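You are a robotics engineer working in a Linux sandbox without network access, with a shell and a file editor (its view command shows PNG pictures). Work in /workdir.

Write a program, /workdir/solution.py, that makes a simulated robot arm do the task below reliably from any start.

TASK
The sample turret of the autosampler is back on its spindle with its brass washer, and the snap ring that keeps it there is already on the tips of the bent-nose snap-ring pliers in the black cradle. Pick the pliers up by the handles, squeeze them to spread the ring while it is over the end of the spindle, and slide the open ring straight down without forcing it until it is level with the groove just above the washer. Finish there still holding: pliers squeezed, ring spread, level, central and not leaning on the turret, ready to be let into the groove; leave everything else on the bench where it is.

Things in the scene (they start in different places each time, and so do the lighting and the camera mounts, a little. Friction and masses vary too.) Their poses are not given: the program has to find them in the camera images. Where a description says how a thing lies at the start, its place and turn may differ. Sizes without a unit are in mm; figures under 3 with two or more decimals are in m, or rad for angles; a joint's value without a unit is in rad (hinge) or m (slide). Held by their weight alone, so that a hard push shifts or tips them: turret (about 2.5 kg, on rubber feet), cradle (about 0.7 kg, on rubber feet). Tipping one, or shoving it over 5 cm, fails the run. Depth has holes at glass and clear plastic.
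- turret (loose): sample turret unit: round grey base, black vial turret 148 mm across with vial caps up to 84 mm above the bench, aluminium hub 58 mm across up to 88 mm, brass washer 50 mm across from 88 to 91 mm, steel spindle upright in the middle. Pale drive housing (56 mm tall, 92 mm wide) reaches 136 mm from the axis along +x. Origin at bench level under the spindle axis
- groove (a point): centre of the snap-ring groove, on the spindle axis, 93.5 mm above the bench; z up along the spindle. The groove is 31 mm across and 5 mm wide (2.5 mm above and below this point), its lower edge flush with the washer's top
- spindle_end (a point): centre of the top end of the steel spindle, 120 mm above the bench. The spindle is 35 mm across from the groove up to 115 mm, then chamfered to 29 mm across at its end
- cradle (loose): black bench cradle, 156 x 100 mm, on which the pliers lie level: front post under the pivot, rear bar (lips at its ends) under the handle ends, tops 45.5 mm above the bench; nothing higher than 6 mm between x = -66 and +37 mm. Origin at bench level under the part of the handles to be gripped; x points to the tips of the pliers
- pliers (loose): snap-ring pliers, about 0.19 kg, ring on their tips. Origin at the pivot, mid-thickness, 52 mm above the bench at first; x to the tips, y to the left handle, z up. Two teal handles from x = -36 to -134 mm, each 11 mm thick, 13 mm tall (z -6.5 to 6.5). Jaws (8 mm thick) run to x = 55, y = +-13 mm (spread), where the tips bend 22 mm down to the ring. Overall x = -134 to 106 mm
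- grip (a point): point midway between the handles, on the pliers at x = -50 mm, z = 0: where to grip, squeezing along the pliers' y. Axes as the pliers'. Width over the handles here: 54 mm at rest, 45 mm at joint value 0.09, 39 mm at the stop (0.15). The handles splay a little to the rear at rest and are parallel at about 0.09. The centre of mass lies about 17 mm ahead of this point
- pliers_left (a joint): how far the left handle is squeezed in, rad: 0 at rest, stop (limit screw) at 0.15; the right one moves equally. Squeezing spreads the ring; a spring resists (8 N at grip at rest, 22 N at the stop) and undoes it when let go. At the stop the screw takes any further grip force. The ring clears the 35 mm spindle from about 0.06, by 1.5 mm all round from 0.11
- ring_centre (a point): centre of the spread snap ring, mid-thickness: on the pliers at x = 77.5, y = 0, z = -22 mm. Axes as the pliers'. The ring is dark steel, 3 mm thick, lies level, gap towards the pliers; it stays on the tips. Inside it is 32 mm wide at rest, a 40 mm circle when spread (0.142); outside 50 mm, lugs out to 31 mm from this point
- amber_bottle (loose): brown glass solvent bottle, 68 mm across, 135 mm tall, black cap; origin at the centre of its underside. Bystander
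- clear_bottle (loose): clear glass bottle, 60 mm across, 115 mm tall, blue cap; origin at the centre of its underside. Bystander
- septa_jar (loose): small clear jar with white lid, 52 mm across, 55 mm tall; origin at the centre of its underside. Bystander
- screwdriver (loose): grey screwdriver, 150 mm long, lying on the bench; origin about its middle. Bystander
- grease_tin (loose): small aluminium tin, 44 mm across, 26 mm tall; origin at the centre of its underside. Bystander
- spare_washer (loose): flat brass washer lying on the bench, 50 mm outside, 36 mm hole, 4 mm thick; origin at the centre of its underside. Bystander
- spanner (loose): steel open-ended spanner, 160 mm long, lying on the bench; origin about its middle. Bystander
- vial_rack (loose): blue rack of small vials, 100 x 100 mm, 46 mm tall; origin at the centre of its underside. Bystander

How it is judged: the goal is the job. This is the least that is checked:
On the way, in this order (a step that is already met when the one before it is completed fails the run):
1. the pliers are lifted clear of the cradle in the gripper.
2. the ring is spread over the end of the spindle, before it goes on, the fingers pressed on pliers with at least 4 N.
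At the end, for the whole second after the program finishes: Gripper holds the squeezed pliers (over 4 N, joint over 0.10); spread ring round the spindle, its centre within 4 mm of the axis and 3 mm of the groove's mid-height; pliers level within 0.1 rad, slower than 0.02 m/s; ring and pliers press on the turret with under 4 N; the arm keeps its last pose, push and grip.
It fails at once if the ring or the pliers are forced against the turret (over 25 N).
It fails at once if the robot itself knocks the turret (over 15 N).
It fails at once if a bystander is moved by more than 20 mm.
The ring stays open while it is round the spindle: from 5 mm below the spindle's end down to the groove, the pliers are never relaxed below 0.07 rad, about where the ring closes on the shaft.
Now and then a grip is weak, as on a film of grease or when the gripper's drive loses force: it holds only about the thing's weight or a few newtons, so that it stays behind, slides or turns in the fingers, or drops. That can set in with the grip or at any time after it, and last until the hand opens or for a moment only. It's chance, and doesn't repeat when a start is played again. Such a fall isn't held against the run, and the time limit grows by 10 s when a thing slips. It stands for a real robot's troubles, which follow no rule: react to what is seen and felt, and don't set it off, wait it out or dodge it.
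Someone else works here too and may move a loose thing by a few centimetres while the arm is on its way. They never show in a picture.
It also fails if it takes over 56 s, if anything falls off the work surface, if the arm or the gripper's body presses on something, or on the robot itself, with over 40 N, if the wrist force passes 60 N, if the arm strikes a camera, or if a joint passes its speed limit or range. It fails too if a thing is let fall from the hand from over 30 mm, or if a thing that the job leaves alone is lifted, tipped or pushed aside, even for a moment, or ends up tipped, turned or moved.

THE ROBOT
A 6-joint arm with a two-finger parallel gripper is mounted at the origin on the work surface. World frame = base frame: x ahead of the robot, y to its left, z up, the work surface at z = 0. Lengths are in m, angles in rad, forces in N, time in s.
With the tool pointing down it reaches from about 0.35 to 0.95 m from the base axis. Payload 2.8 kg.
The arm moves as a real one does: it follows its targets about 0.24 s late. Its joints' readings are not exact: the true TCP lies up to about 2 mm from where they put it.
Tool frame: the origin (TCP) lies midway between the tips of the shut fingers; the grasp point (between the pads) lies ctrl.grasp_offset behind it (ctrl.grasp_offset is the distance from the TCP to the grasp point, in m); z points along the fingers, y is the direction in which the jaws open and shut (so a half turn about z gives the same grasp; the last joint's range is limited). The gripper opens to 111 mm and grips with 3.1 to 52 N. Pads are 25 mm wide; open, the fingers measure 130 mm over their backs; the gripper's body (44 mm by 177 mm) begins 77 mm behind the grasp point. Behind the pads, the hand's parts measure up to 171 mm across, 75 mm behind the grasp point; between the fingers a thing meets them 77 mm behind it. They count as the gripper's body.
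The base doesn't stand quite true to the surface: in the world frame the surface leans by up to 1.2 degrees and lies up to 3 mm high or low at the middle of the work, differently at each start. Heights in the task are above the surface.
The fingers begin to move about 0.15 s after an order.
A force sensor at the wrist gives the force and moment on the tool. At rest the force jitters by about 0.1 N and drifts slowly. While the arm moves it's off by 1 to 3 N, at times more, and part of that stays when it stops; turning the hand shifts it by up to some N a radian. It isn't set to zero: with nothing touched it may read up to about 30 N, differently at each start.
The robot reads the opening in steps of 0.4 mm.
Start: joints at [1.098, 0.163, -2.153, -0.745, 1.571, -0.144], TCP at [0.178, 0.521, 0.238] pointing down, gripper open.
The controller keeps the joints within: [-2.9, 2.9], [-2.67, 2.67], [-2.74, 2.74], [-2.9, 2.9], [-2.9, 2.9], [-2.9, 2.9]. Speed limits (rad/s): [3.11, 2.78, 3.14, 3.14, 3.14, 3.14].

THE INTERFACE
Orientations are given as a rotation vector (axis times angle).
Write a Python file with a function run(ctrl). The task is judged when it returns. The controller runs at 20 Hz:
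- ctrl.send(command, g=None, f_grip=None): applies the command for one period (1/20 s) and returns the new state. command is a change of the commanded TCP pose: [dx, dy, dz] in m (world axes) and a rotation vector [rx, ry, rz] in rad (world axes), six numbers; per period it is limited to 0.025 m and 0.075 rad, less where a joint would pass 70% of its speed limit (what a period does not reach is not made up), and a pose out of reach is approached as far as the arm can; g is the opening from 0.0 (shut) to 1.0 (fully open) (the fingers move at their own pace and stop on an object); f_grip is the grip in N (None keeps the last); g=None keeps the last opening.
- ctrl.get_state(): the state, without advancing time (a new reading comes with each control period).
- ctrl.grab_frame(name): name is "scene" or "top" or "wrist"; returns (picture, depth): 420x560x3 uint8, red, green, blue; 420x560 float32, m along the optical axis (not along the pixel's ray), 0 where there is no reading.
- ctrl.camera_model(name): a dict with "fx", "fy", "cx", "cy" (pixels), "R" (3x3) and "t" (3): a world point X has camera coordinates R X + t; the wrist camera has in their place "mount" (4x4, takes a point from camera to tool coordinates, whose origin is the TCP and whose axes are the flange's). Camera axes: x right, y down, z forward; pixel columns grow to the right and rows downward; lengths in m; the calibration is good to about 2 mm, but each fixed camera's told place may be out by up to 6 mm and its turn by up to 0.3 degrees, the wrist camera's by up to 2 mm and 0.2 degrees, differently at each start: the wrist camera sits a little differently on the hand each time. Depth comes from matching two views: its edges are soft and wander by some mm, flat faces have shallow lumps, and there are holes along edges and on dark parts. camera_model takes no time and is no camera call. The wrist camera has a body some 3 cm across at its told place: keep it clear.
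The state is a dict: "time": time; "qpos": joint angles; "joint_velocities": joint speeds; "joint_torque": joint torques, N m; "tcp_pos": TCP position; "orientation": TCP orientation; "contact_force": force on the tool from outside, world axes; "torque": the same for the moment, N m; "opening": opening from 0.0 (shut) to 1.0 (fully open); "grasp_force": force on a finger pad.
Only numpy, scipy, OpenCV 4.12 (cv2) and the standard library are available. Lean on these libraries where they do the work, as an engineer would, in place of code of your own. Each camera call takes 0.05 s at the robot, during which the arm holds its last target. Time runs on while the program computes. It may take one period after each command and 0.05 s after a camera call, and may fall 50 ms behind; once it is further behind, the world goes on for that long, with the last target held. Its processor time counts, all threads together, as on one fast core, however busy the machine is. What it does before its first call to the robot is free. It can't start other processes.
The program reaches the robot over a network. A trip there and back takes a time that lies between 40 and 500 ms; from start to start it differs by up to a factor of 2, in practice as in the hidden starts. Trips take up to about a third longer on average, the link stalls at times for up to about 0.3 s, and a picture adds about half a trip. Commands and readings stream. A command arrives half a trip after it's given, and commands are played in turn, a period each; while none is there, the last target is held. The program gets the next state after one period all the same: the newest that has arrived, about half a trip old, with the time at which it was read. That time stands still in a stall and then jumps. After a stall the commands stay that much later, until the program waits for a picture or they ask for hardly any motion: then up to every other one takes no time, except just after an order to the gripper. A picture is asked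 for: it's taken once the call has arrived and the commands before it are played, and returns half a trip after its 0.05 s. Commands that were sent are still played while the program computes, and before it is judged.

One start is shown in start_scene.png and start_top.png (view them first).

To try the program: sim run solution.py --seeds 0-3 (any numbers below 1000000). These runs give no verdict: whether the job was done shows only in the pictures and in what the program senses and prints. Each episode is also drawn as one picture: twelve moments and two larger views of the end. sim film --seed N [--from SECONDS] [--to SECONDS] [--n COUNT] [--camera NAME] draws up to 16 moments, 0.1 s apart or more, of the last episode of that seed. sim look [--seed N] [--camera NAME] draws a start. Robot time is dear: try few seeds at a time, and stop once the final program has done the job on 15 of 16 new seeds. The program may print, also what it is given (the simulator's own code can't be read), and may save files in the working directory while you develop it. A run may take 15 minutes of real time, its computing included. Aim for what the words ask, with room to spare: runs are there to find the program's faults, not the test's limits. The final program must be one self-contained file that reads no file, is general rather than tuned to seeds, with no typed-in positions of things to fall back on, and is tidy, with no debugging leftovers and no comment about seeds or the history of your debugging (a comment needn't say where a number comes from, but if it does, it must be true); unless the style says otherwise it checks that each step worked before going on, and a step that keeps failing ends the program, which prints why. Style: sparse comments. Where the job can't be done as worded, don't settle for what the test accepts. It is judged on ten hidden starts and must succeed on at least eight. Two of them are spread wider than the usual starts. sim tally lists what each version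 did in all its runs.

View /workdir/start_scene.png

View /workdir/start_top.png

```bash
cd /workdir; ls -la; sim --help; nproc; python3 -c "import numpy,scipy,cv2;print(numpy.__version__,scipy.__version__,cv2.__version__)"; python3 -c "import matplotlib"
```

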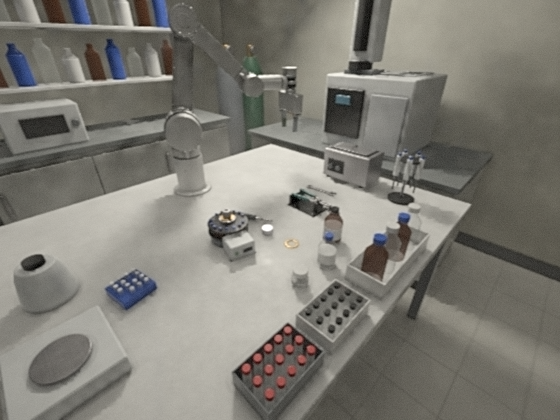

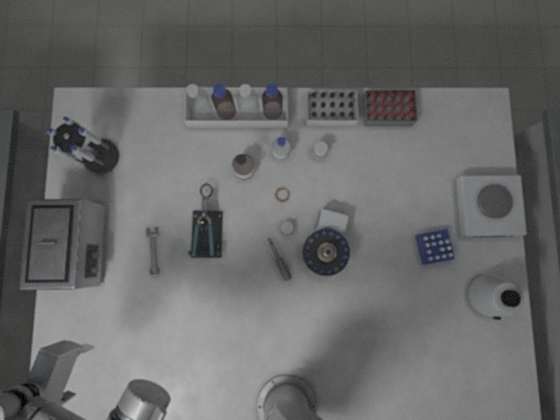

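```text
total 624
drwxr-xr-x  3 agent agent   4096 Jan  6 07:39 .
drwxr-xr-x 23 root  root    4096 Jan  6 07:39 ..
drwxr-xr-x  2 agent agent   4096 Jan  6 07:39 pics
-rw-r--r--  1 agent agent 331509 Jan  1  1970 start_scene.png
-rw-r--r--  1 agent agent 293336 Jan  1  1970 start_top.png
usage: sim [-h] {run,look,film,tally} ...

positional arguments:
  {run,look,film,tally}

options:
  -h, --help            show this help message and exit
4
2.3.5 1.16.1 4.12.0
Traceback (most recent call last):
  File "<string>", line 1, in <module>
    import matplotlib
ModuleNotFoundError: No module named 'matplotlib'
```

```bash
cd /workdir; for c in run look film tally; do sim $c --help; done; ls pics; for s in 1 2 3 4 5 6; do sim look --seed $s --camera top; done; ls pics
```

```text
usage: sim run [-h] [--seeds SEEDS] [--film] program

positional arguments:
  program

options:
  -h, --help     show this help message and exit
  --seeds SEEDS
  --film
usage: sim look [-h] [--seed SEED] [--camera CAMERA]

options:
  -h, --help       show this help message and exit
  --seed SEED
  --camera CAMERA
usage: sim film [-h] [--seed SEED] [--from START] [--to STOP] [--n N]
                [--camera CAMERA]

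options:
  -h, --help       show this help message and exit
  --seed SEED
  --from START
  --to STOP
  --n N
  --camera CAMERA
usage: sim tally [-h] [program]

positional arguments:
  program

options:
  -h, --help  show this help message and exit
picture: /workdir/pics/look_1.png
picture: /workdir/pics/look_2.png
picture: /workdir/pics/look_3.png
picture: /workdir/pics/look_4.png
picture: /workdir/pics/look_5.png
picture: /workdir/pics/look_6.png
look_1.png
look_2.png
look_3.png
look_4.png
look_5.png
look_6.png
```

```bash
cd /workdir; for s in 7 8 9 10 11 12; do sim look --seed $s --camera top; done >/dev/null; python3 -c "
import cv2,numpy as np
im=[cv2.imread(f'pics/look_{i}.png') for i in range(1,13)]
print(im[0].shape)
im=[cv2.resize(i,(560,420)) for i in im]
cv2.imwrite('m.png',np.vstack([np.hstack(im[i:i+3]) for i in range(0,12,3)]))"
```

View /workdir/m.png

```text
(420, 560, 3)
```

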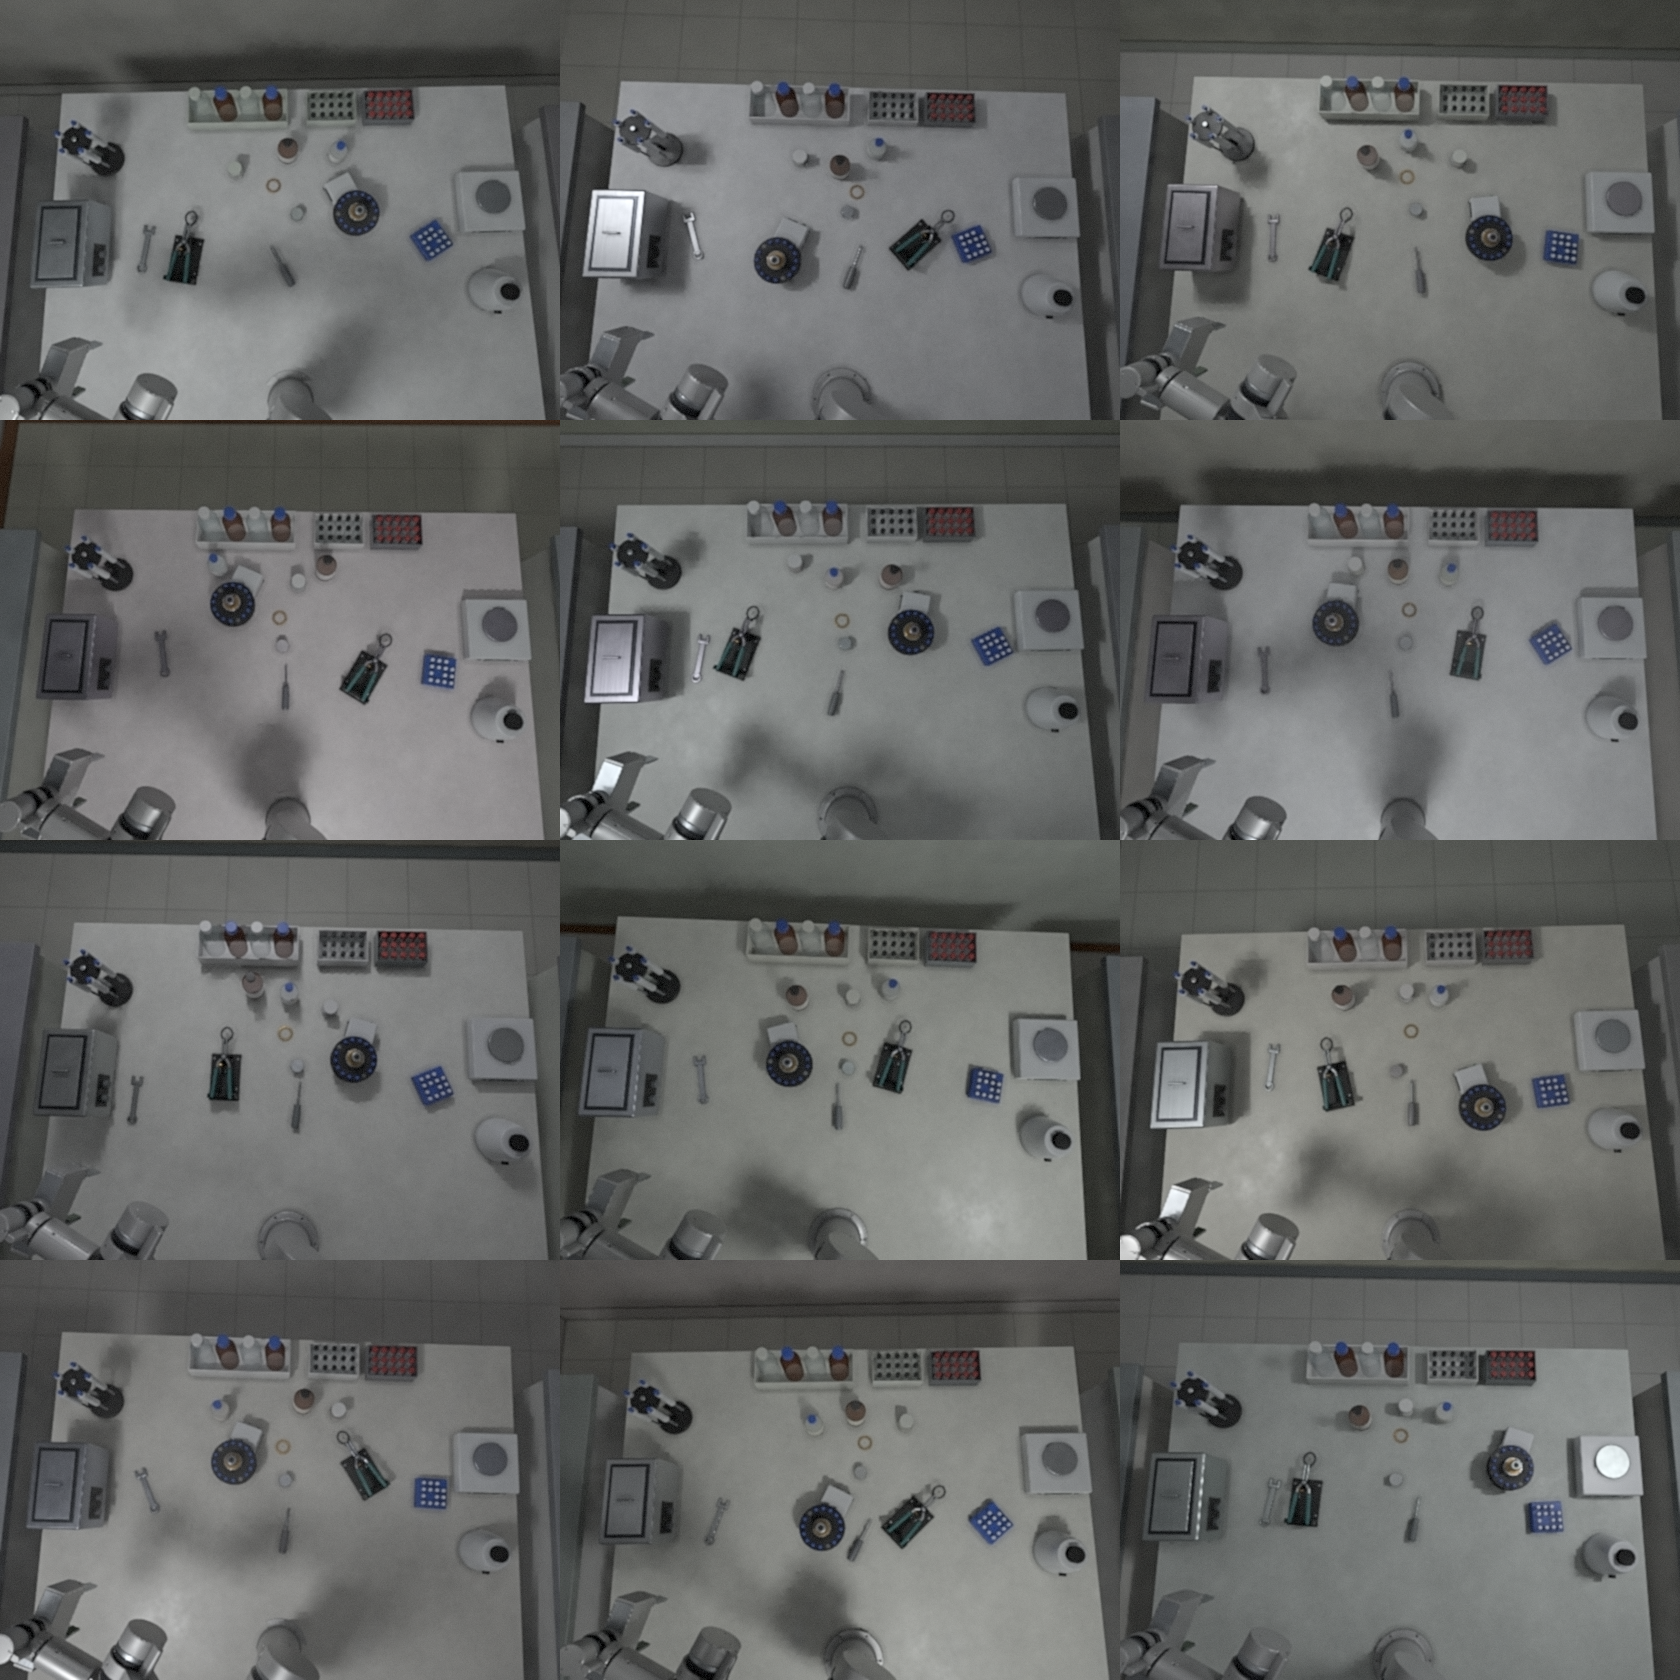

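```bash
cd /workdir; mkdir -p d; cat > probe.py <<'E'
import numpy as np,pickle,time
def run(ctrl):
    np.set_printoptions(precision=4,suppress=True)
    print(ctrl.get_state(), ctrl.grasp_offset, [a for a in dir(ctrl) if a[0]!='_'])
    out={}
    for n in ('top','scene','wrist'):
        print(n,ctrl.camera_model(n))
        out[n]=(ctrl.grab_frame(n),ctrl.camera_model(n),ctrl.get_state())
        print(ctrl.get_state()['time'])
    pickle.dump(out,open('d/p%d.pkl'%(time.time()*1000%1e7),'wb'))
    for i in range(40):
        s=ctrl.send([0.005 if i<10 else 0,0,0,0,0,0]); print(i,s['time'],s['tcp_pos'],s['contact_force'])
E
sim run probe.py --seeds 0; ls d
```

```text
seed 0: ran (4.03 s)
  peaks (forces smoothed over 0.04 s; joint_speed as a share of its limit): {'wrist_N': 0.57, 'joint_speed': 0.05}
  printed:
    {'time': 0.0, 'qpos': array([ 1.0976,  0.1631, -2.1538, -0.7445,  1.5708, -0.1444]), 'joint_velocities': array([ 0.0003, -0.0002, -0.0004, -0.0011, -0.0005,  0.0002]), 'joint_torque': array([ -0.0297, -23.0651,  16.4998,  -4.3922,  -0.0101,   0.015 ]), 'tcp_pos': array([0.1774, 0.5201, 0.2379]), 'orientation': array([ 2.5544,  1.8275, -0.0022]), 'contact_force': array([ 2.897 ,  5.4932, -9.1963]), 'torque': array([ 0.1376, -0.1738, -0.0594]), 'grasp_force': 0.0, 'opening': 0.9983777937995674} 0.0115 ['IKError', 'camera_model', 'get_state', 'grab_frame', 'grasp_offset', 'send']
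    top {'fx': 369.57657103302034, 'fy': 369.57657103302034, 'cx': 287.4430108066514, 'cy': 207.49088762092381, 'R': array([[-0.0073, -0.9999, -0.0092],
           [-0.9891,  0.0086, -0.147 ],
           [ 0.1471,  0.008 , -0.9891]]), 't': array([-0.0057,  0.6081,  1.1508])}
    0.1583
    scene {'fx': 278.6794125402861, 'fy': 278.6794125402861, 'cx': 274.99572534682034, 'cy': 210.56435702610804, 'R': array([[ 0.725 ,  0.6887,  0.0094],
           [ 0.3679, -0.3757, -0.8506],
           [-0.5823,  0.6201, -0.5257]]), 't': array([-0.4299, -0.1355,  1.4013])}
    0.375
    wrist {'fx': 322.10257083684604, 'fy': 322.10257083684604, 'cx': 278.415583808749, 'cy': 207.87660216107412, 'mount': array([[-0.0005, -0.9557, -0.2943,  0.084 ],
           [ 1.    , -0.0004, -0.0002,  0.0248],
           [ 0.0001, -0.2943,  0.9557, -0.1623],
           [ 0.    ,  0.    ,  0.    ,  1.    ]])}
    0.5833
    0 0.6333 [0.1774 0.5201 0.2378] [ 2.8741  5.4814 -9.3129]
    1 0.7 [0.1774 0.5201 0.2378] [ 2.7042  5.4444 -9.1359]
    2 0.7167 [0.1774 0.5201 0.2378] [ 2.9115  5.57   -9.1044]
    3 0.7917 [0.1774 0.5201 0.2378] [ 2.9959  5.6037 -9.2168]
    4 0.85 [0.1774 0.5201 0.2378] [ 2.546   5.3761 -9.1106]
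    5 0.8833 [0.1778 0.52   0.2378] [ 2.0927  5.3937 -9.3611]
    6 0.95 [0.1801 0.5197 0.2382] [ 1.9113  4.5691 -9.6728]
    7 0.9917 [0.1828 0.52   0.2389] [ 2.3497  5.8802 -9.5144]
    8 1.0333 [0.1863 0.5204 0.2395] [ 2.784   6.1851 -8.2841]
    9 1.1 [0.1926 0.521  0.2399] [ 2.6616  5.5165 -9.4033]
    10 1.1333 [0.1959 0.5211 0.2399] [ 3.1963  6.2212 -9.3819]
    11 1.1917 [0.2018 0.5212 0.2395] [ 2.8998  5.483  -9.2822]
    12 1.2417 [0.2067 0.5209 0.2389] [ 2.0207  6.1361 -9.4704]
    13 1.3 [0.2124 0.5207 0.2385] [ 1.7313  5.294  -9.4737]
    14 1.3333 [0.2156 0.5207 0.2384] [ 1.9324  5.8666 -9.5216]
    15 1.375 [0.2189 0.5206 0.2382] [  3.1051   6.5475 -10.0374]
    16 1.45 [0.2231 0.5204 0.238 ] [ 2.9959  4.9411 -9.2134]
    17 1.4833 [0.2243 0.5204 0.238 ] [ 3.0343  5.7157 -8.9719]
    18 1.55 [0.2257 0.5204 0.2381] [ 2.8022  5.6933 -9.218 ]
    19 1.5917 [0.2262 0.5204 0.2383] [ 2.6707  5.7812 -9.0038]
    20 1.65 [0.2267 0.5205 0.2385] [ 2.9377  5.9796 -8.9815]
    21 1.7 [0.2269 0.5206 0.2386] [ 2.873   5.5563 -9.4198]
    22 1.7417 [0.227  0.5206 0.2387] [ 2.7631  5.6978 -9.1099]
    23 1.7917 [0.2272 0.5206 0.2387] [ 2.6874  5.8648 -9.5171]
    24 1.8417 [0.2272 0.5206 0.2387] [ 2.7373  5.6053 -9.3891]
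    25 1.9 [0.2273 0.5206 0.2386] [ 2.9966  5.8175 -9.4141]
    26 1.9417 [0.2274 0.5206 0.2386] [ 3.0672  5.6962 -9.5249]
    27 2.0 [0.2274 0.5206 0.2385] [ 2.8849  5.469  -9.2101]
    28 2.05 [0.2275 0.5206 0.2385] [ 2.933   5.5269 -9.6164]
    29 2.1 [0.2275 0.5206 0.2385] [ 2.8704  5.6193 -9.3955]
    30 2.15 [0.2275 0.5205 0.2385] [ 2.8268  5.804  -9.6973]
    31 2.2 [0.2275 0.5205 0.2385] [ 2.6645  5.709  -9.548 ]
    32 2.25 [0.2276 0.5205 0.2385] [ 2.6982  5.8455 -9.5772]
    33 2.3 [0.2276 0.5205 0.2385] [ 2.7008  5.8019 -9.5248]
    34 2.35 [0.2276 0.5205 0.2385] [ 2.8474  5.5838 -9.2661]
    35 2.3833 [0.2276 0.5205 0.2385] [ 2.8436  5.7053 -9.6329]
    36 2.4417 [0.2276 0.5205 0.2385] [ 2.7246  5.8148 -9.5097]
    37 2.5 [0.2276 0.5205 0.2385] [ 2.7232  5.6877 -9.2251]
    38 2.55 [0.2276 0.5205 0.2385] [ 2.8285  5.6387 -9.6995]
    39 2.5917 [0.2276 0.5205 0.2385] [ 2.8232  5.7738 -9.6308]
seed 0 drawn, picture: /workdir/pics/film_1_0.png
1 run
p1218627.pkl
```

```bash
cd /workdir; cat > v.py <<'E'
import pickle,glob,cv2,numpy as np
o=pickle.load(open(glob.glob('d/p*.pkl')[0],'rb'))
(im,d),m,s=o['top']
v,u=np.mgrid[:420,:560]
P=(np.dstack([(u-m['cx'])/m['fx']*d,(v-m['cy'])/m['fy']*d,d])-m['t'])@m['R']
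h=cv2.applyColorMap(np.clip((P[...,2]+.02)/.15*255,0,255).astype('uint8'),cv2.COLORMAP_TURBO);h[d==0]=0
a=np.hstack([im[120:300,130:400,::-1],h[120:300,130:400]])
a=cv2.resize(a,None,fx=3,fy=3,interpolation=cv2.INTER_NEAREST)
(wi,wd),_,_=o['wrist']
b=np.hstack([wi[...,::-1],cv2.applyColorMap(np.clip(wd/.5*255,0,255).astype('uint8'),cv2.COLORMAP_TURBO),np.zeros((420,500,3),'uint8')])
cv2.imwrite('m.png',np.vstack([a,b]))
for p in [(206,191),(206,225),(206,245),(327,252),(300,300)]: print(p,P[p[1],p[0]])
print(np.round(P[186:197,199:214,2]*1000))
E
python3 v.py
```

View /workdir/m.png

```text
(206, 191) [0.67154073 0.26275097 0.01065834]
(206, 225) [0.5569885  0.26009298 0.00968786]
(206, 245) [0.49109356 0.25916526 0.00648795]
(327, 252) [ 0.46525548 -0.13928695  0.00261214]
(300, 300) [ 0.31179238 -0.04865766  0.00090586]
[[ 9.  9.  8. 15. 11.  9. 12. 10. 13. 13. 11. 15. 10. 10. 11.]
 [ 8. 14. 11. 13. 10.  9. 11.  7.  8.  8. 11. 11. 14.  9. 11.]
 [11. 10.  9.  9. 13. 10. 13. 14. 11.  9. 12. 11.  8.  9. 12.]
 [ 4.  9. 10. 13.  8. 10. 13. 10.  6. 13. 12. 11. 11.  7.  8.]
 [ 7.  9. 11. 10. 12. 10. 10. 13.  9.  8. 13.  8. 12.  8. 12.]
 [ 8. 11. 10.  9. 15. 11.  7. 11.  8. 13. 11. 10.  7. 11. 12.]
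 [ 9.  4. 10. 10. 15.  8. 11.  9.  8. 13. 10. 11.  6.  8.  9.]
 [13.  7.  7. 15.  8.  6. 11. 10.  9. 13. 13. 10. 16. 10.  6.]
 [10.  7. 10. 14. 11. 12. 15. 10.  6.  7.  8.  9.  7. 12. 15.]
 [ 7. 11. 11. 12. 13.  8. 13. 11. 10.  8. 10. 10. 10. 11. 12.]
 [12.  8. 10.  6.  9. 11. 11. 15. 12. 11. 12.  4. 11.  7. 11.]]
```

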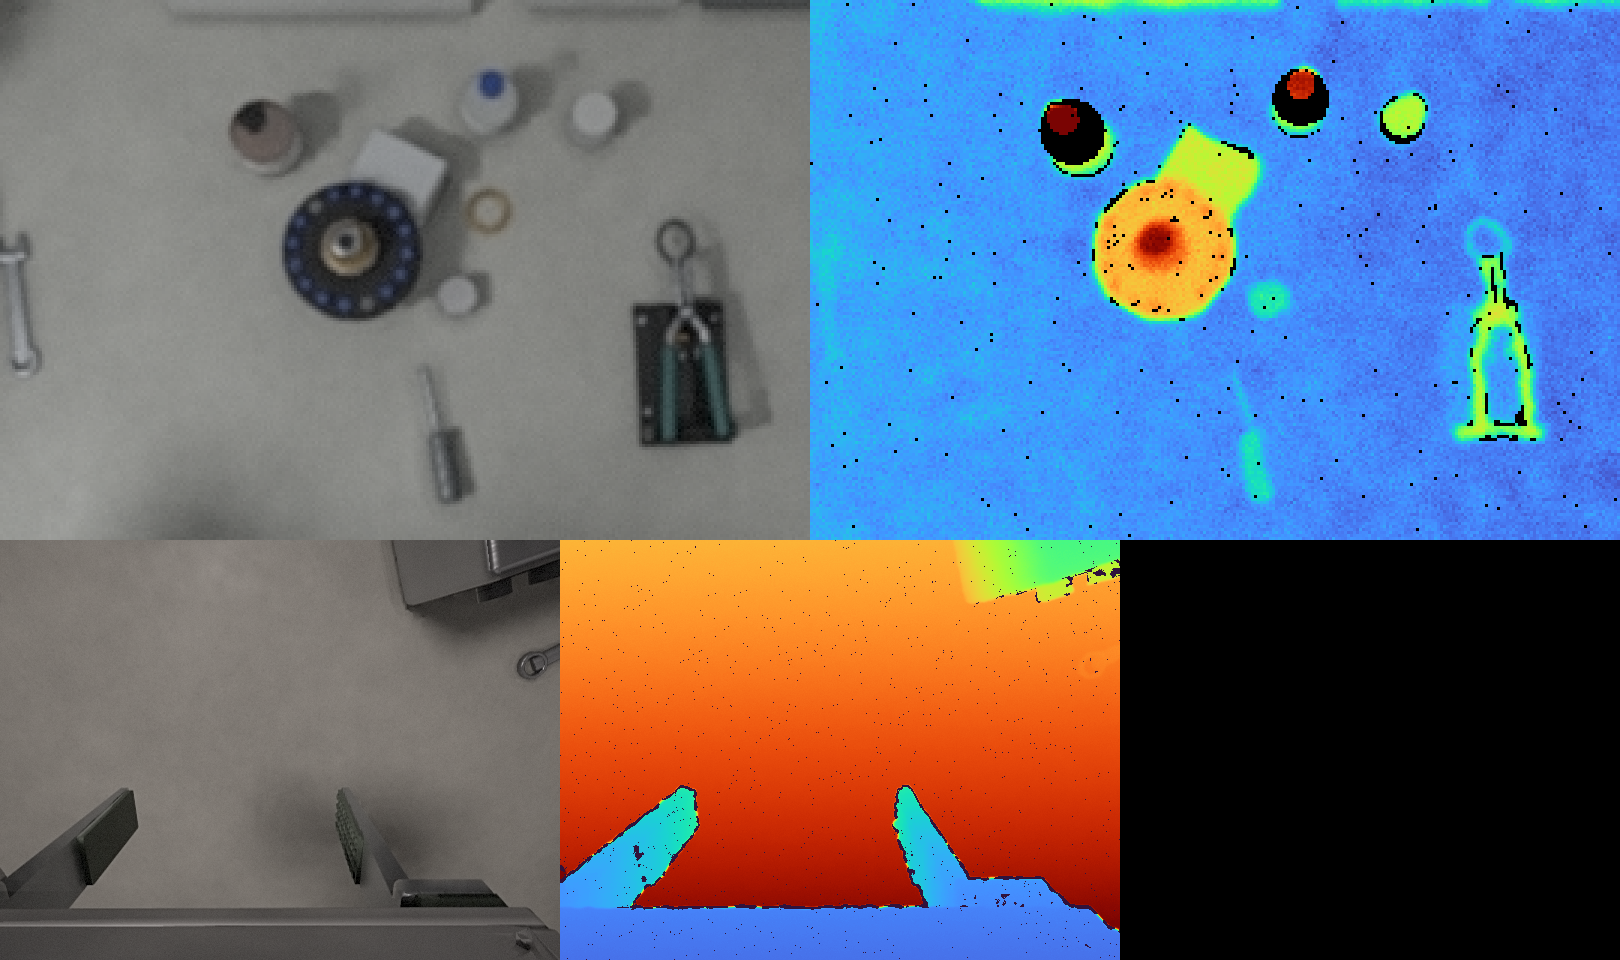

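```bash
cd /workdir; cat > ex1.py <<'E'
import numpy as np,pickle,time,cv2
from scipy.spatial.transform import Rotation as Rot
np.set_printoptions(precision=4,suppress=True,linewidth=200)
def run(ctrl):
    log=[]
    s=ctrl.get_state(); C=[s['tcp_pos'].copy(),Rot.from_rotvec(s['orientation'])]
    def grab(n,tag):
        f=ctrl.grab_frame(n); s=ctrl.get_state(); log.append((tag,n,f,ctrl.camera_model(n),s))
        print(tag,n,round(s['time'],2),s['tcp_pos'],s['tcp_pos']-C[0],(Rot.from_rotvec(s['orientation'])*C[1].inv()).as_rotvec(),'F',s['contact_force'],s['torque'],round(s['opening']*111,1),round(s['grasp_force'],1),s['qpos']); return f
    def wait(n,**k):
        for i in range(n): s=ctrl.send(np.zeros(6),**k)
    def move(p,R,T,w=14,**k):
        n=int(T*20); dp=p-C[0]; dr=(R*C[1].inv()).as_rotvec()
        u=np.linspace(0,1,n+1); u=np.diff(u**3*(10-15*u+6*u*u))
        for a in u: ctrl.send(np.r_[dp*a,dr*a],**k)
        C[0]=p.copy();C[1]=R; wait(w)
    im,d=grab('top','start'); m=ctrl.camera_model('top')
    v,u=np.mgrid[:420,:560]
    P=(np.dstack([(u-m['cx'])/m['fx']*d,(v-m['cy'])/m['fy']*d,d])-m['t'])@m['R']
    f=cv2.GaussianBlur(im,(3,3),0).astype(float)
    teal=(np.minimum(f[...,1],f[...,2]+6)-f[...,0]>14)&(f[...,1]>f[...,2]-5)&(d>0)&(P[...,0]>.3)&(P[...,0]<.8)&(abs(P[...,1])<.5)&(P[...,2]<.08)
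    ray=np.dstack([(u-m['cx'])/m['fx'],(v-m['cy'])/m['fy'],d*0+1])@m['R']; o=-m['t']@m['R']
    Q=(o+ray*((.057-o[2])/ray[...,2:]))[teal][:,:2]
    c=Q.mean(0); ax=np.linalg.svd(Q-c)[2][0]; ax*=np.sign(ax[0]); print(c,ax,len(Q))
    g=np.r_[c+ax*.035,.052]; yaw=np.arctan2(ax[1],ax[0])
    ok=((P[...,2]>.065)&(P[...,2]<.13)&(d>0)&(P[...,0]>.3)&(P[...,0]<.8)&(abs(P[...,1])<.5)).astype('uint8')
    dt=cv2.distanceTransform(cv2.morphologyEx(ok,cv2.MORPH_CLOSE,np.ones((3,3))),cv2.DIST_L2,5); i=np.unravel_index(dt.argmax(),dt.shape)
    T=P[i][:2]; print('turret',T)
    def ori(yaw,t): return Rot.from_euler('z',yaw)*Rot.from_euler('y',-t)*Rot.from_euler('x',np.pi)
    R=ori(yaw,0.4); zt=R.apply([0,0,1]); X=np.r_[ax,0]
    move(g+[0,0,.14],R,3.5,g=.75); grab('wrist','hover')
    move(g+[0,0,.07],R,1); grab('wrist','hover2')
    pickle.dump(log,open('d/e1.pkl','wb'))
    # centre by teal
    (im,d),m,s=log[-1][2:]
    Tm=np.eye(4);Tm[:3,:3]=Rot.from_rotvec(s['orientation']).as_matrix();Tm[:3,3]=s['tcp_pos'];Tm=Tm@m['mount']
    P=np.dstack([(u-m['cx'])/m['fx']*d,(v-m['cy'])/m['fy']*d,d])@Tm[:3,:3].T+Tm[:3,3]
    f=cv2.GaussianBlur(im,(3,3),0).astype(float)
    teal=(np.minimum(f[...,1],f[...,2]+6)-f[...,0]>14)&(d>0)&(P[...,2]>.04)&(P[...,2]<.07)
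    Q=P[teal]-g; Y=np.cross([0,0,1],X); qx=Q@X;qy=Q@Y
    sel=(qx>-.02)&(qx<0.005); yy=np.percentile(qy[sel],[2,98]); print(np.percentile(qx,[1,99]),yy,np.percentile(Q[:,2],[50,80]))
    g=g+Y*yy.mean()+X*(np.percentile(qx,99)-.014)+[0,0,np.percentile(Q[:,2],70)-.0065]
    p=g+zt*.0115
    move(p,R,1.2); grab('wrist','at')
    wait(25,g=0,f_grip=11); grab('wrist','g11')
    move(p+[0,0,.03],R,1); grab('wrist','l11');grab('scene','l11')
    move(p+[0,0,.11],R,1); grab('wrist','l11b')
    q=np.r_[T,.14+.022]-X*.1275+zt*.0115
    move(q,R,2.5); grab('wrist','t11');grab('scene','t11');grab('top','t11')
    for F in (16,22,30,45):
        wait(15,g=0,f_grip=F); grab('wrist','t%d'%F)
    move(q-[0,0,.012],R,1); grab('wrist','low')
    pickle.dump(log,open('d/e1.pkl','wb'))
E
sim run ex1.py --seeds 0; cat > v.py <<'E'
import pickle,sys,cv2,numpy as np
L=pickle.load(open(sys.argv[1],'rb'))
ims=[]
for tag,n,(im,d),m,s in L:
    if n=='wrist':
        a=np.clip(im[...,::-1]*1.4,0,255).astype('uint8').copy(); cv2.putText(a,tag,(5,410),0,.7,(0,255,255)); ims.append(a)
while len(ims)%3: ims.append(ims[0]*0)
cv2.imwrite('m.png',np.vstack([np.hstack(ims[i:i+3]) for i in range(0,len(ims),3)]))
E
python3 v.py d/e1.pkl
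```

View /workdir/m.png

```text
seed 0: ran (25.36 s, 0.05 s of it while the program computed)
  peaks (forces smoothed over 0.04 s; joint_speed as a share of its limit): {'wrist_N': 15.79, 'joint_speed': 0.36}
  printed:
    start top 0.16 [0.1774 0.5201 0.2378] [-0. -0. -0.] [-0.  0. -0.] F [ 2.7499  5.5987 -9.367 ] [ 0.1229 -0.1758 -0.0676] 110.8 0.0 [ 1.0976  0.1631 -2.1538 -0.7445  1.5708 -0.1444]
    [ 0.4689 -0.2396] [ 0.4264 -0.9045] 227
    turret [0.6139 0.1079]
    hover wrist 4.59 [ 0.4994 -0.2602  0.2121] [0.0155 0.0111 0.0201] [ 0.0162  0.014  -0.0025] F [ 3.7938  1.734  -8.564 ] [0.3426 0.1244 0.0611] 83.3 0.0 [-0.533   0.3751 -2.3827 -1.5021  1.3557  0.5643]
    hover2 wrist 6.53 [ 0.4994 -0.2603  0.1422] [0.0156 0.011  0.0202] [ 0.0161  0.0138 -0.0025] F [ 3.6881  1.3396 -8.1359] [0.3542 0.1244 0.0627] 83.3 0.0 [-0.5331  0.6145 -2.4017 -1.7606  1.3557  0.5642]
    [-0.082   0.0014] [-0.0291  0.0292] [0.0062 0.007 ]
    at wrist 8.67 [ 0.4947 -0.2544  0.063 ] [0.0142 0.0096 0.0214] [ 0.0125  0.0142 -0.0051] F [-2.6437  1.3519  0.7688] [-0.3588  1.4466 -0.434 ] 83.3 4.5 [-0.5257  0.8956 -2.3826 -2.0223  1.3494  0.5729]
    g11 wrist 10.14 [ 0.4946 -0.2548  0.0633] [0.0142 0.0091 0.0217] [ 0.0106  0.014  -0.0057] F [-3.9803 -2.2266  5.2659] [-1.1828  1.2287 -0.4764] 0.4 7.0 [-0.5258  0.8957 -2.3825 -2.0233  1.3478  0.5729]
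    l11 wrist 12.06 [ 0.496  -0.2528  0.0916] [0.0155 0.0111 0.02  ] [ 0.0163  0.014  -0.0026] F [ 3.9451  1.5776 -8.5863] [0.3375 0.1127 0.0611] 0.4 0.0 [-0.5235  0.7924 -2.4022 -1.9367  1.3528  0.5737]
    l11 scene 12.27 [ 0.496  -0.2528  0.0916] [0.0155 0.0111 0.02  ] [ 0.0163  0.0141 -0.0026] F [ 3.6463  1.1012 -8.6116] [0.364  0.1245 0.0584] 0.4 0.0 [-0.5235  0.7924 -2.4022 -1.9367  1.3528  0.5737]
    l11b wrist 14.2 [ 0.4954 -0.2525  0.171 ] [0.015  0.0114 0.0194] [ 0.017   0.0153 -0.0026] F [ 3.7103  1.6503 -8.4746] [0.352  0.1165 0.0572] 0.4 0.0 [-0.5235  0.505  -2.4181 -1.6638  1.3528  0.5737]
    t11 wrist 17.66 [0.577  0.2302 0.1715] [0.0155 0.011  0.0201] [ 0.0162  0.014  -0.0025] F [ 3.444   1.2944 -8.4629] [0.3454 0.1184 0.0534] 0.4 0.0 [ 0.3903  0.4792 -2.0298 -0.9514  1.1916  1.5195]
    t11 scene 17.88 [0.577  0.2302 0.1715] [0.0155 0.011  0.02  ] [ 0.0162  0.014  -0.0025] F [ 3.5237  1.1555 -8.6071] [0.3547 0.1258 0.0495] 0.4 0.0 [ 0.3904  0.4792 -2.0297 -0.9513  1.1916  1.5195]
    t11 top 18.11 [0.577  0.2302 0.1715] [0.0155 0.0111 0.02  ] [ 0.0162  0.0141 -0.0025] F [ 3.5502  1.2484 -8.5416] [0.3549 0.119  0.0514] 0.4 0.0 [ 0.3904  0.4792 -2.0297 -0.9513  1.1917  1.5195]
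    t16 wrist 19.07 [0.577  0.2302 0.1714] [0.0155 0.0111 0.02  ] [ 0.0162  0.0141 -0.0025] F [ 3.6035  0.8899 -8.4681] [0.3534 0.1257 0.0511] 0.4 0.0 [ 0.3904  0.4793 -2.0297 -0.9513  1.1916  1.5195]
    t22 wrist 20.04 [0.577  0.2302 0.1714] [0.0155 0.011  0.02  ] [ 0.0162  0.0141 -0.0025] F [ 3.4654  1.202  -8.2772] [0.348  0.119  0.0457] 0.4 0.0 [ 0.3904  0.4793 -2.0297 -0.9513  1.1916  1.5195]
    t30 wrist 21.0 [0.577  0.2302 0.1714] [0.0155 0.011  0.02  ] [ 0.0162  0.0141 -0.0025] F [ 3.3869  1.097  -8.3906] [0.3414 0.1145 0.0768] 0.4 0.0 [ 0.3904  0.4792 -2.0297 -0.9513  1.1917  1.5195]
    t45 wrist 22.0 [0.577  0.2302 0.1714] [0.0155 0.011  0.02  ] [ 0.0162  0.0141 -0.0025] F [ 3.4259  1.2481 -8.2976] [0.3579 0.1129 0.057 ] 0.4 0.0 [ 0.3904  0.4793 -2.0297 -0.9513  1.1916  1.5195]
    low wrist 23.96 [0.577  0.2302 0.1595] [0.0155 0.0111 0.0201] [ 0.0163  0.014  -0.0025] F [ 4.0208  1.6461 -8.2841] [0.3508 0.1094 0.0562] 0.4 0.0 [ 0.3904  0.5055 -2.037  -0.985   1.1917  1.5195]
seed 0 drawn, picture: /workdir/pics/film_2_0.png
1 run
```

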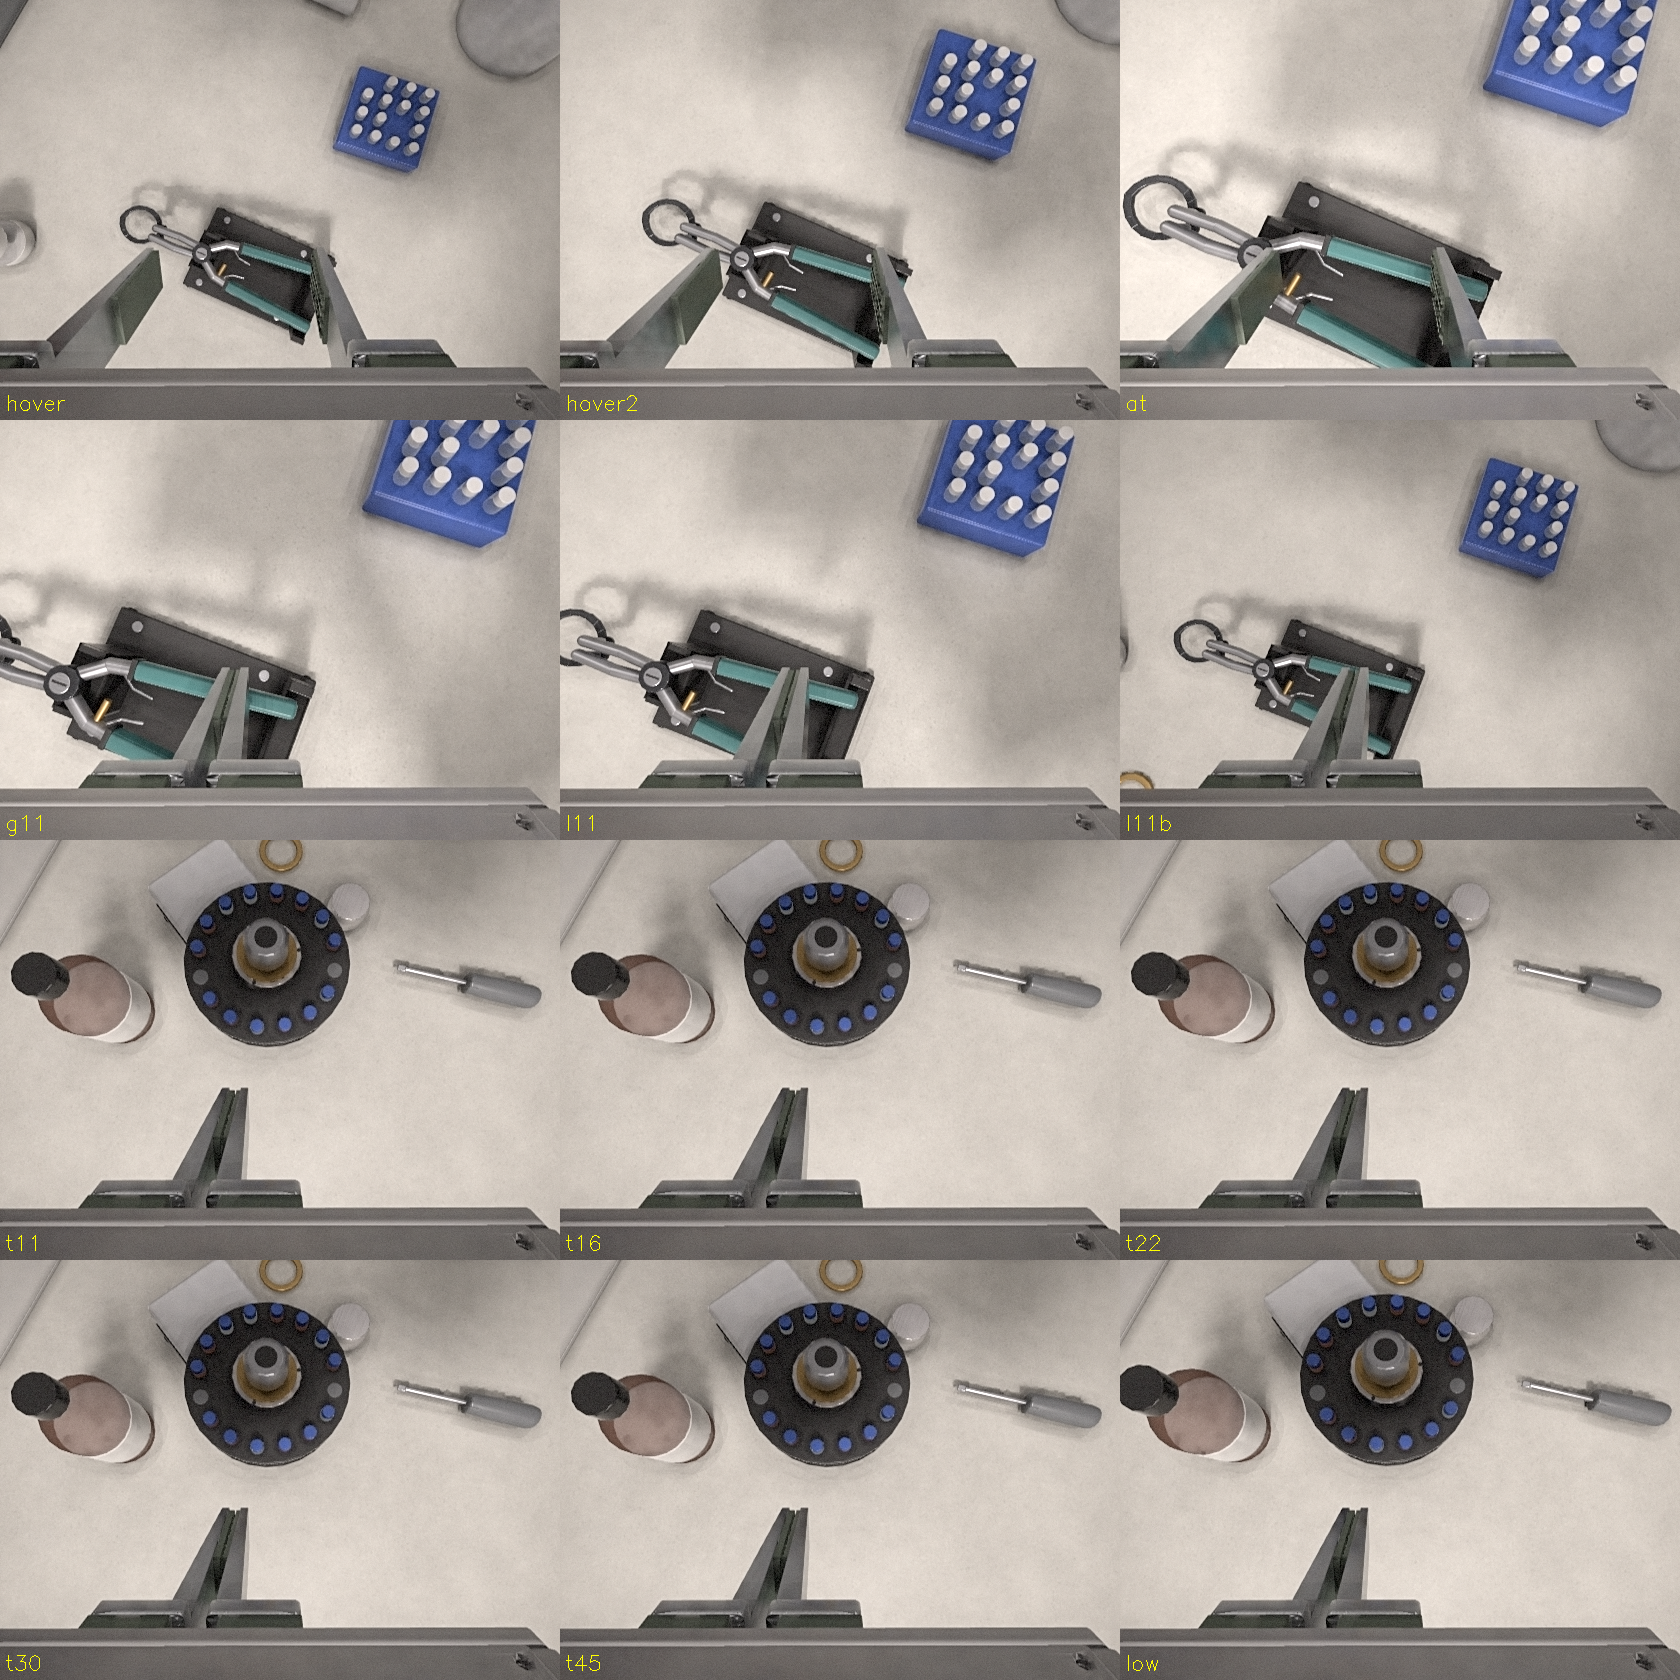

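```bash
cd /workdir; cat > u.py <<'E'
import pickle,sys,cv2,numpy as np
from scipy.spatial.transform import Rotation as Rot
np.set_printoptions(precision=4,suppress=True,linewidth=200)
def pose(m,s):
    T=np.eye(4)
    if 'mount' in m:
        T[:3,:3]=Rot.from_rotvec(s['orientation']).as_matrix();T[:3,3]=s['tcp_pos'];return T@m['mount']
    T[:3,:3]=m['R'].T;T[:3,3]=-m['R'].T@m['t'];return T
def cloud(d,m,s):
    v,u=np.mgrid[:420,:560];T=pose(m,s)
    return np.dstack([(u-m['cx'])/m['fx']*d,(v-m['cy'])/m['fy']*d,d])@T[:3,:3].T+T[:3,3]
def col(z,a,b,d):
    h=cv2.applyColorMap(np.clip((z-a)/(b-a)*255,0,255).astype('uint8'),cv2.COLORMAP_TURBO);h[d==0]=0;return h
E
python3 -c "
from u import *
L=pickle.load(open('d/e1.pkl','rb'))
_,_,(im,d),m,s=L[3];P=cloud(d,m,s)
a=np.hstack([im[160:370,0:400,::-1],col(P[...,2],-.005,.07,d)[160:370,0:400]])
_,_,(im,d),m,s=L[-1];P=cloud(d,m,s)
b=np.hstack([im[20:220,170:370,::-1],col(P[...,2],.06,.13,d)[20:220,170:370]])
cv2.imwrite('m.png',np.vstack([cv2.resize(a,None,fx=2,fy=2,interpolation=cv2.INTER_CUBIC),cv2.resize(b,None,fx=4,fy=4,interpolation=cv2.INTER_CUBIC)]))
"
```

View /workdir/m.png

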